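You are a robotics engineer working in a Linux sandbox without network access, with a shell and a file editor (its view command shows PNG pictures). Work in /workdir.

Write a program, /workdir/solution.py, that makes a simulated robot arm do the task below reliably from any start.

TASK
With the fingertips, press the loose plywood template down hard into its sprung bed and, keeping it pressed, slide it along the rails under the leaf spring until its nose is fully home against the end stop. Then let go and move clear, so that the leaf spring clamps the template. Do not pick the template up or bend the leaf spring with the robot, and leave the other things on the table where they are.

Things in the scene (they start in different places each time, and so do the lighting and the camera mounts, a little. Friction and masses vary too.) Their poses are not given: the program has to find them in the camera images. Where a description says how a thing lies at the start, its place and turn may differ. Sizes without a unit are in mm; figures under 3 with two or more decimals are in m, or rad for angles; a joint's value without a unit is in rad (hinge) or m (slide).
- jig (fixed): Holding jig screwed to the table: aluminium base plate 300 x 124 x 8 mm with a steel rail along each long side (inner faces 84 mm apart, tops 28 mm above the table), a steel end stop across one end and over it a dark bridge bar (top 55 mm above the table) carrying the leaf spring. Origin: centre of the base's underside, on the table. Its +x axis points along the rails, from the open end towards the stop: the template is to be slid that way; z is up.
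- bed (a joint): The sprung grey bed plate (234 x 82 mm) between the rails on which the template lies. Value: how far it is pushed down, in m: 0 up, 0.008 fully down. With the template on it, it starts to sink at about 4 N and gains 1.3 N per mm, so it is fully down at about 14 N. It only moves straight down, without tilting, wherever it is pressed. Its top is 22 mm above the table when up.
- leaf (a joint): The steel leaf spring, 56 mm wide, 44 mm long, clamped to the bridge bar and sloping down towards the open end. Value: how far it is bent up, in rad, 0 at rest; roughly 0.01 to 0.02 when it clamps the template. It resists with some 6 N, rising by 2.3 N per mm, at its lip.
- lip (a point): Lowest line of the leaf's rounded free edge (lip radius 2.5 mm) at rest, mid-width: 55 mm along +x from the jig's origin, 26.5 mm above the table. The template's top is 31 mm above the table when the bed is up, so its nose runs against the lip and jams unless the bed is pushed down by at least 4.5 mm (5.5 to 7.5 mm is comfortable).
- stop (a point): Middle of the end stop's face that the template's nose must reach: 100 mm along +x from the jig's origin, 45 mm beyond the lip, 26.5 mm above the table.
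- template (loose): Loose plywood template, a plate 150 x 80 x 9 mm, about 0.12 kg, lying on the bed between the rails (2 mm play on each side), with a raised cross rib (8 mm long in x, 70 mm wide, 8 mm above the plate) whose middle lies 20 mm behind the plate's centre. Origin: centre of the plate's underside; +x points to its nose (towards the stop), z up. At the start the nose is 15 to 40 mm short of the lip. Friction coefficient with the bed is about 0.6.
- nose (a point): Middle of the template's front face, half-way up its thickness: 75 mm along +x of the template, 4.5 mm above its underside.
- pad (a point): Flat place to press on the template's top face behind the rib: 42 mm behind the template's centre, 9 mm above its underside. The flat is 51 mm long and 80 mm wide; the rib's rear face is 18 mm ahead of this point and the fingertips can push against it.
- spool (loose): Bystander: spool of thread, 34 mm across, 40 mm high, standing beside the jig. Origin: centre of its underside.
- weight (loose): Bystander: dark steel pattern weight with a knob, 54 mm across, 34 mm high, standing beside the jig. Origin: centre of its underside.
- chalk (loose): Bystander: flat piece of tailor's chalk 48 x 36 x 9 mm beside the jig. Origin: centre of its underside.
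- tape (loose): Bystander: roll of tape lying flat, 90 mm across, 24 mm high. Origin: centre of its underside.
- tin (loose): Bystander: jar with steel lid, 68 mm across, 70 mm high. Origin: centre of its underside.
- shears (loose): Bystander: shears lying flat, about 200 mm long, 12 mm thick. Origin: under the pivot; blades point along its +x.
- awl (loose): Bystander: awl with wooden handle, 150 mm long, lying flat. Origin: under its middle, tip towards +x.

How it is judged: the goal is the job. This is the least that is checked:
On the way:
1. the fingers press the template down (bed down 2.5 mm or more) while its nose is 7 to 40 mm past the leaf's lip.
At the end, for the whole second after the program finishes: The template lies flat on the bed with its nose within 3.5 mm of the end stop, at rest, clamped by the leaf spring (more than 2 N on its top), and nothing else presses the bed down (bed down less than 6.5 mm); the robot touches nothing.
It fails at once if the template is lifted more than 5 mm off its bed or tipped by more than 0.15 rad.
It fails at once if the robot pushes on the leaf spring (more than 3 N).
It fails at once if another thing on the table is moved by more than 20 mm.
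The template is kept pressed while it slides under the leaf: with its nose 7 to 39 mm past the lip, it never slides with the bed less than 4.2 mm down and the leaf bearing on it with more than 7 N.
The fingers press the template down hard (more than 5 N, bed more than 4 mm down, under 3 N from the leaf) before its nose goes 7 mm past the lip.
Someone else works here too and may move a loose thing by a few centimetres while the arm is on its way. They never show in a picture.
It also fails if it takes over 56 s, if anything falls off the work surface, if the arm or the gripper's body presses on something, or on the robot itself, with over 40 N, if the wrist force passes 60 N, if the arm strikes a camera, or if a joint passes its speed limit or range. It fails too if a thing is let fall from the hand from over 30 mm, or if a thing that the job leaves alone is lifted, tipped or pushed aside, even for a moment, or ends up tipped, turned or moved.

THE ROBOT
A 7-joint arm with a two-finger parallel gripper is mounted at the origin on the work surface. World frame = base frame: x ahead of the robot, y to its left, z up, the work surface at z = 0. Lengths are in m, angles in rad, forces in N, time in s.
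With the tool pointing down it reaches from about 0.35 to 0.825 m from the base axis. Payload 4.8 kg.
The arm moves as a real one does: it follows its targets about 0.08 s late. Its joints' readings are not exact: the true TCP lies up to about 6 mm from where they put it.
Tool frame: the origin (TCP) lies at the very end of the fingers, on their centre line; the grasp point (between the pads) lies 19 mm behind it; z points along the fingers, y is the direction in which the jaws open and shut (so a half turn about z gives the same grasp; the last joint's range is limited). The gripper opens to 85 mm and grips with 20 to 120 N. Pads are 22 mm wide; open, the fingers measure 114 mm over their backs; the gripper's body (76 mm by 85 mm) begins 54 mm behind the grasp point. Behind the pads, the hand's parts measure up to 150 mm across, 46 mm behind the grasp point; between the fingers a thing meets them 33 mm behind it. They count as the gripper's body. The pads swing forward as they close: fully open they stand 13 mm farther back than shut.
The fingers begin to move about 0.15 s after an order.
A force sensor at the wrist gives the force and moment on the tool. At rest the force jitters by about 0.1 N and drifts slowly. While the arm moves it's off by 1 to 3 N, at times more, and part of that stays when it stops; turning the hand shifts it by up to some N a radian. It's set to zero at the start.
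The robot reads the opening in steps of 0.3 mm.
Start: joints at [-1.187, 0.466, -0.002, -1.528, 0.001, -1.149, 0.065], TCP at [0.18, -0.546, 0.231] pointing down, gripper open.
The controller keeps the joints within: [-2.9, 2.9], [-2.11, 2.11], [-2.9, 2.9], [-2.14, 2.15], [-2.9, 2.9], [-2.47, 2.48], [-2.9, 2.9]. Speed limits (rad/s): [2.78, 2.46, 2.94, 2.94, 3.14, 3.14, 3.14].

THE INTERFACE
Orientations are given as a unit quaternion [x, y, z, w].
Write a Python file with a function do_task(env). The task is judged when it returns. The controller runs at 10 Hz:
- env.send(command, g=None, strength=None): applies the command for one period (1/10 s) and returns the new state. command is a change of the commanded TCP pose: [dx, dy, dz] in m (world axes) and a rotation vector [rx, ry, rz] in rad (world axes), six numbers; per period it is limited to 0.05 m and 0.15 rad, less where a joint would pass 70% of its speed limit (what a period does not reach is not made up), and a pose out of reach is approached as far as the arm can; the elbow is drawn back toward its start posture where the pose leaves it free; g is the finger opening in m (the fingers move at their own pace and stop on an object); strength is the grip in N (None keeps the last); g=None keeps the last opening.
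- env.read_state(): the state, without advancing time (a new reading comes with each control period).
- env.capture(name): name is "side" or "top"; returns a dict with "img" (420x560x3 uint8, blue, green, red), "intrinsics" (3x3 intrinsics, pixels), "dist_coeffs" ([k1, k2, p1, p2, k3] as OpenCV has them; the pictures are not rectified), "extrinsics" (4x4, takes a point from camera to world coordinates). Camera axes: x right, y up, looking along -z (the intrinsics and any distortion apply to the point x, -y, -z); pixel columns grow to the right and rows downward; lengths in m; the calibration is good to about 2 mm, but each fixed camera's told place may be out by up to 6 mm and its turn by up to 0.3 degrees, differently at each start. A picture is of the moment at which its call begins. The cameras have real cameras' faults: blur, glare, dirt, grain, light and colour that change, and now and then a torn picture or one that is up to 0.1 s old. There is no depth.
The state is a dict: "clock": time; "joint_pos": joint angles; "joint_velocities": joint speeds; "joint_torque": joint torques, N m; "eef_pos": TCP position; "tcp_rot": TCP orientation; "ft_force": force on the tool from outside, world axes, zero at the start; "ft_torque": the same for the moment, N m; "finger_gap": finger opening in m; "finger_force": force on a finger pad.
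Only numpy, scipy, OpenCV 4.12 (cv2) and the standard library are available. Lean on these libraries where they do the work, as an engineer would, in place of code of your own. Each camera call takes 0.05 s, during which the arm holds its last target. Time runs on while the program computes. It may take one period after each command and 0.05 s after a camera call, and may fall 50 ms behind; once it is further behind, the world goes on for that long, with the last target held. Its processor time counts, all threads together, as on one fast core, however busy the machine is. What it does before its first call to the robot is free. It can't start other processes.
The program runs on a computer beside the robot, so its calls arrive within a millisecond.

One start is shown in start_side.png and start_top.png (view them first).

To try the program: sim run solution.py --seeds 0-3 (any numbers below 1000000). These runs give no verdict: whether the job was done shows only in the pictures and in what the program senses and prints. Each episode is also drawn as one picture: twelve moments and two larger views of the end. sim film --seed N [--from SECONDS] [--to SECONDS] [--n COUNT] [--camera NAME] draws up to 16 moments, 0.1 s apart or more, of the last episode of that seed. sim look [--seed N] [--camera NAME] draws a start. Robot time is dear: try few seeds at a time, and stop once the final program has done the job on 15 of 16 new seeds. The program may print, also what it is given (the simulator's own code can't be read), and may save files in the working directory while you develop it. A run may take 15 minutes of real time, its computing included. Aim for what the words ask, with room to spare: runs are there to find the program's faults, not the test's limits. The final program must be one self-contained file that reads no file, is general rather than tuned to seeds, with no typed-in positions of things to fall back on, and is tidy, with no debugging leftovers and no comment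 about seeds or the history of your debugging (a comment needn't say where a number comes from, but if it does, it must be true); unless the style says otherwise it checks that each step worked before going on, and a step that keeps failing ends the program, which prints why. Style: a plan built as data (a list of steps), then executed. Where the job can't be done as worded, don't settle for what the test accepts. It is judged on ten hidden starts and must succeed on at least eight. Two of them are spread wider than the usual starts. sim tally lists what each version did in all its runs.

View /workdir/start_side.png

View /workdir/start_top.png

```bash
cd /workdir; ls -la; sim --help; nproc; python3 -c "import cv2,scipy,numpy;print(cv2.__version__,scipy.__version__,numpy.__version__)"
```

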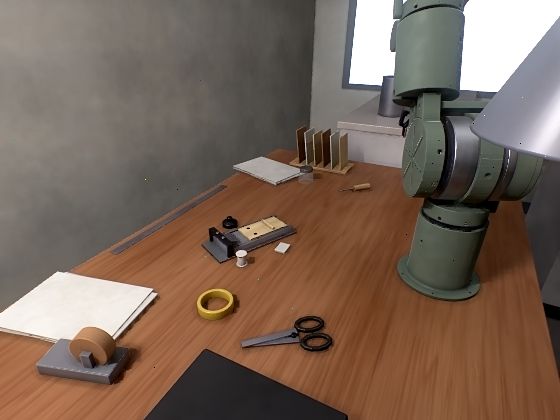

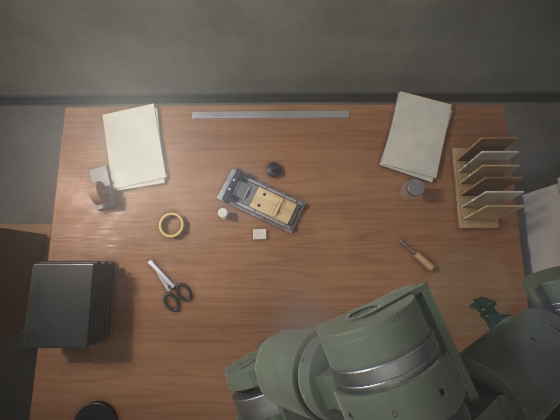

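```text
total 524
drwxr-xr-x  3 agent agent   4096 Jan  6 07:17 .
drwxr-xr-x 23 root  root    4096 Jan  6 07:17 ..
drwxr-xr-x  2 agent agent   4096 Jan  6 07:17 pics
-rw-r--r--  1 agent agent 265036 Jan  1  1970 start_side.png
-rw-r--r--  1 agent agent 255252 Jan  1  1970 start_top.png
usage: sim [-h] {run,look,film,tally} ...

positional arguments:
  {run,look,film,tally}

options:
  -h, --help            show this help message and exit
4
4.12.0 1.16.1 2.3.5
```

```bash
cd /workdir; sim run --help; sim look --help; sim film --help; ls pics; python3 -c "
import cv2
a=cv2.imread('start_top.png')[150:260,200:330];b=cv2.imread('start_side.png')[185:295,185:315]
import numpy as np
cv2.imwrite('z.png',np.hstack([cv2.resize(x,None,fx=7,fy=7,interpolation=cv2.INTER_CUBIC) for x in (a,b)]))"
```

View /workdir/z.png

```text
usage: sim run [-h] [--seeds SEEDS] [--film] program

positional arguments:
  program

options:
  -h, --help     show this help message and exit
  --seeds SEEDS
  --film
usage: sim look [-h] [--seed SEED] [--camera CAMERA]

options:
  -h, --help       show this help message and exit
  --seed SEED
  --camera CAMERA
usage: sim film [-h] [--seed SEED] [--from START] [--to STOP] [--n N]
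                [--camera CAMERA]

options:
  -h, --help       show this help message and exit
  --seed SEED
  --from START
  --to STOP
  --n N
  --camera CAMERA
```

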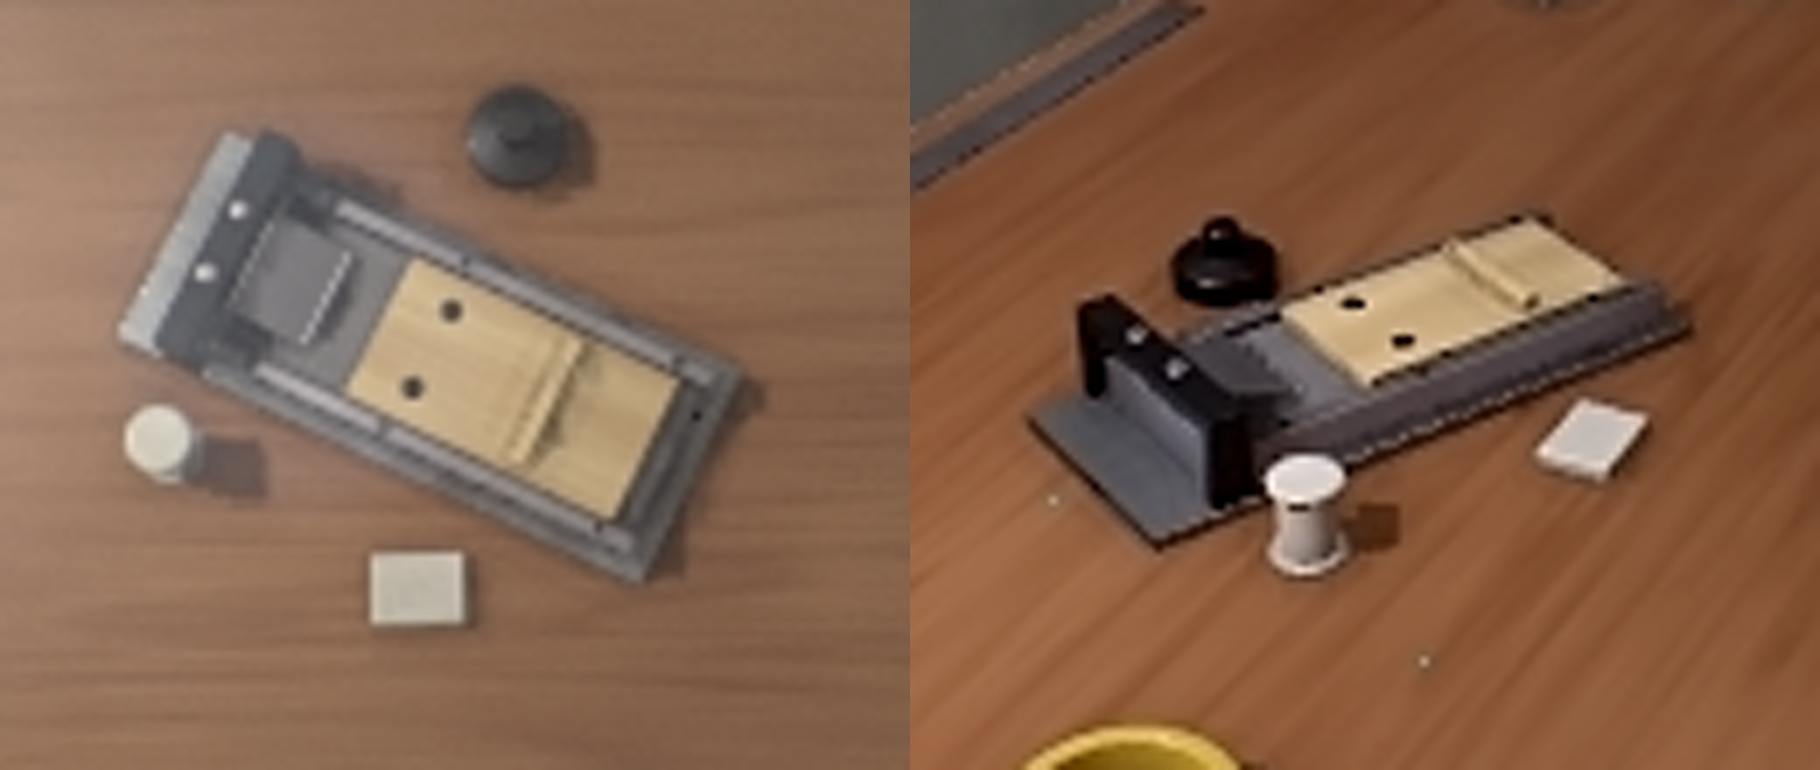

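```bash
cd /workdir; mkdir -p data; cat > grab.py <<'E'
import pickle, time, numpy as np
def do_task(env):
    s=env.read_state()
    d={'state':s,'top':[env.capture('top') for _ in range(3)],'side':[env.capture('side') for _ in range(3)]}
    pickle.dump(d,open('/workdir/data/g%d.pkl'%time.time_ns(),'wb'))
    np.set_printoptions(precision=4,suppress=True)
    print(s)
    for c in('top','side'): print({k:v for k,v in d[c][0].items() if k!='img'})
E
sim run grab.py --seeds 0-11 > g.log; head -60 g.log; ls data pics
```

```text
seed 0: ran (1.6 s)
  peaks (forces smoothed over 0.04 s; joint_speed as a share of its limit): {'wrist_N': 0.04, 'joint_speed': 0.0}
  printed:
    {'clock': 0.0, 'joint_pos': array([-1.1866,  0.4662, -0.0015, -1.5282,  0.0009, -1.1487,  0.0646]), 'joint_velocities': array([-0.0025, -0.001 , -0.0021,  0.    ,  0.0009,  0.0036,  0.0004]), 'joint_torque': array([ -0.0223, -74.2684,  -4.6719,  37.8802,  -1.2217,  -0.0454,
             0.0116]), 'eef_pos': array([ 0.1796, -0.5457,  0.2306]), 'tcp_rot': array([ 0.8101, -0.5863, -0.0006, -0.0004]), 'ft_force': array([0., 0., 0.]), 'ft_torque': array([-0.0043, -0.0028, -0.0064]), 'finger_force': 0.0, 'finger_gap': 0.0855}
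    {'intrinsics': array([[342.6937,   0.    , 286.1237],
           [  0.    , 342.265 , 211.5388],
           [  0.    ,   0.    ,   1.    ]]), 'dist_coeffs': array([-0.0529,  0.0621,  0.0002,  0.0004, -0.021 ]), 'extrinsics': array([[-0.0073,  0.9863, -0.1648,  0.3325],
           [-1.    , -0.0069,  0.0029, -0.0129],
           [ 0.0017,  0.1648,  0.9863,  1.1935],
           [ 0.    ,  0.    ,  0.    ,  1.    ]])}
    {'intrinsics': array([[348.6   ,   0.    , 278.1875],
           [  0.    , 348.6   , 216.5   ],
           [  0.    ,   0.    ,   1.    ]]), 'dist_coeffs': array([0.0368, 0.    , 0.    , 0.    , 0.    ]), 'extrinsics': array([[-0.8842,  0.2292, -0.4069,  0.0478],
           [-0.4667, -0.4033,  0.7871,  0.9056],
           [ 0.0163,  0.8859,  0.4636,  0.5945],
           [ 0.    ,  0.    ,  0.    ,  1.    ]])}
seed 1: ran (1.6 s)
  peaks (forces smoothed over 0.04 s; joint_speed as a share of its limit): {'wrist_N': 0.04, 'joint_speed': 0.0}
  printed:
    {'clock': 0.0, 'joint_pos': array([-1.1866,  0.4662, -0.0015, -1.5282,  0.0009, -1.1487,  0.0646]), 'joint_velocities': array([-0.0021, -0.0001,  0.0025,  0.0022,  0.0012,  0.0017,  0.0011]), 'joint_torque': array([ -0.0206, -74.2558,  -4.6659,  37.8951,  -1.2106,  -0.0406,
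             0.0114]), 'eef_pos': array([ 0.1796, -0.5457,  0.2306]), 'tcp_rot': array([ 0.8101, -0.5863, -0.0006, -0.0004]), 'ft_force': array([0., 0., 0.]), 'ft_torque': array([ 0.0063, -0.0145,  0.0043]), 'finger_force': 0.0, 'finger_gap': 0.0855}
    {'intrinsics': array([[342.6937,   0.    , 286.1237],
           [  0.    , 342.265 , 211.5388],
           [  0.    ,   0.    ,   1.    ]]), 'dist_coeffs': array([-0.0529,  0.0621,  0.0002,  0.0004, -0.021 ]), 'extrinsics': array([[-0.0199,  0.9847, -0.1732,  0.315 ],
           [-0.9998, -0.0203, -0.0008, -0.0024],
           [-0.0043,  0.1732,  0.9849,  1.2146],
           [ 0.    ,  0.    ,  0.    ,  1.    ]])}
    {'intrinsics': array([[348.6   ,   0.    , 278.1875],
           [  0.    , 348.6   , 216.5   ],
           [  0.    ,   0.    ,   1.    ]]), 'dist_coeffs': array([0.0368, 0.    , 0.    , 0.    , 0.    ]), 'extrinsics': array([[-0.8947,  0.1947, -0.402 ,  0.0473],
           [-0.4462, -0.4294,  0.7852,  0.9199],
           [-0.0197,  0.8819,  0.4711,  0.609 ],
           [ 0.    ,  0.    ,  0.    ,  1.    ]])}
seed 2: ran (1.6 s)
  peaks (forces smoothed over 0.04 s; joint_speed as a share of its limit): {'wrist_N': 0.04, 'joint_speed': 0.0}
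  printed:
    {'clock': 0.0, 'joint_pos': array([-1.1866,  0.4662, -0.0015, -1.5282,  0.0009, -1.1487,  0.0646]), 'joint_velocities': array([ 0.0015,  0.0008,  0.0013, -0.0017,  0.0009,  0.0005,  0.0003]), 'joint_torque': array([ -0.0225, -74.2673,  -4.6846,  37.8801,  -1.2183,  -0.0446,
            -0.002 ]), 'eef_pos': array([ 0.1796, -0.5457,  0.2306]), 'tcp_rot': array([ 0.8101, -0.5863, -0.0006, -0.0004]), 'ft_force': array([0., 0., 0.]), 'ft_torque': array([ 0.0016,  0.0083, -0.0045]), 'finger_force': 0.0, 'finger_gap': 0.0855}
    {'intrinsics': array([[342.6937,   0.    , 286.1237],
           [  0.    , 342.265 , 211.5388],
           [  0.    ,   0.    ,   1.    ]]), 'dist_coeffs': array([-0.0529,  0.0621,  0.0002,  0.0004, -0.021 ]), 'extrinsics': array([[ 0.0144,  0.9856, -0.1688,  0.3264],
           [-0.9995,  0.0188,  0.0244,  0.0146],
           [ 0.0272,  0.1683,  0.9854,  1.2199],
           [ 0.    ,  0.    ,  0.    ,  1.    ]])}
    {'intrinsics': array([[348.6   ,   0.    , 278.1875],
           [  0.    , 348.6   , 216.5   ],
           [  0.    ,   0.    ,   1.    ]]), 'dist_coeffs': array([0.0368, 0.    , 0.    , 0.    , 0.    ]), 'extrinsics': array([[-0.885 ,  0.2239, -0.4083,  0.0436],
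           [-0.4656, -0.4198,  0.7791,  0.9238],
           [ 0.003 ,  0.8796,  0.4758,  0.6307],
           [ 0.    ,  0.    ,  0.    ,  1.    ]])}
seed 3: ran (1.6 s)
  peaks (forces smoothed over 0.04 s; joint_speed as a share of its limit): {'wrist_N': 0.04, 'joint_speed': 0.0}
  printed:
    {'clock': 0.0, 'joint_pos': array([-1.1866,  0.4662, -0.0015, -1.5282,  0.0009, -1.1487,  0.0646]), 'joint_velocities': array([ 0.0002,  0.0013, -0.0006, -0.0012, -0.0002, -0.0016,  0.    ]), 'joint_torque': array([ -0.0098, -74.262 ,  -4.6781,  37.8686,  -1.2186,  -0.0373,
             0.014 ]), 'eef_pos': array([ 0.1796, -0.5457,  0.2306]), 'tcp_rot': array([ 0.8101, -0.5863, -0.0006, -0.0004]), 'ft_force': array([0., 0., 0.]), 'ft_torque': array([-0.0042, -0.0059, -0.009 ]), 'finger_force': 0.0, 'finger_gap': 0.0855}
    {'intrinsics': array([[342.6937,   0.    , 286.1237],
           [  0.    , 342.265 , 211.5388],
           [  0.    ,   0.    ,   1.    ]]), 'dist_coeffs': array([-0.0529,  0.0621,  0.0002,  0.0004, -0.021 ]), 'extrinsics': array([[ 0.0232,  0.99  , -0.1389,  0.3394],
           [-0.9997,  0.022 , -0.01  , -0.0022],
data:
g1799219877400643046.pkl
g1799219877468084082.pkl
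g1799219877647631321.pkl
g1799219877699176388.pkl
g1799219881950535745.pkl
g1799219882093000476.pkl
g1799219882590771886.pkl
g1799219882700072200.pkl
g1799219886502277963.pkl
g1799219886984413955.pkl
g1799219887535731312.pkl
g1799219887932714798.pkl

pics:
```

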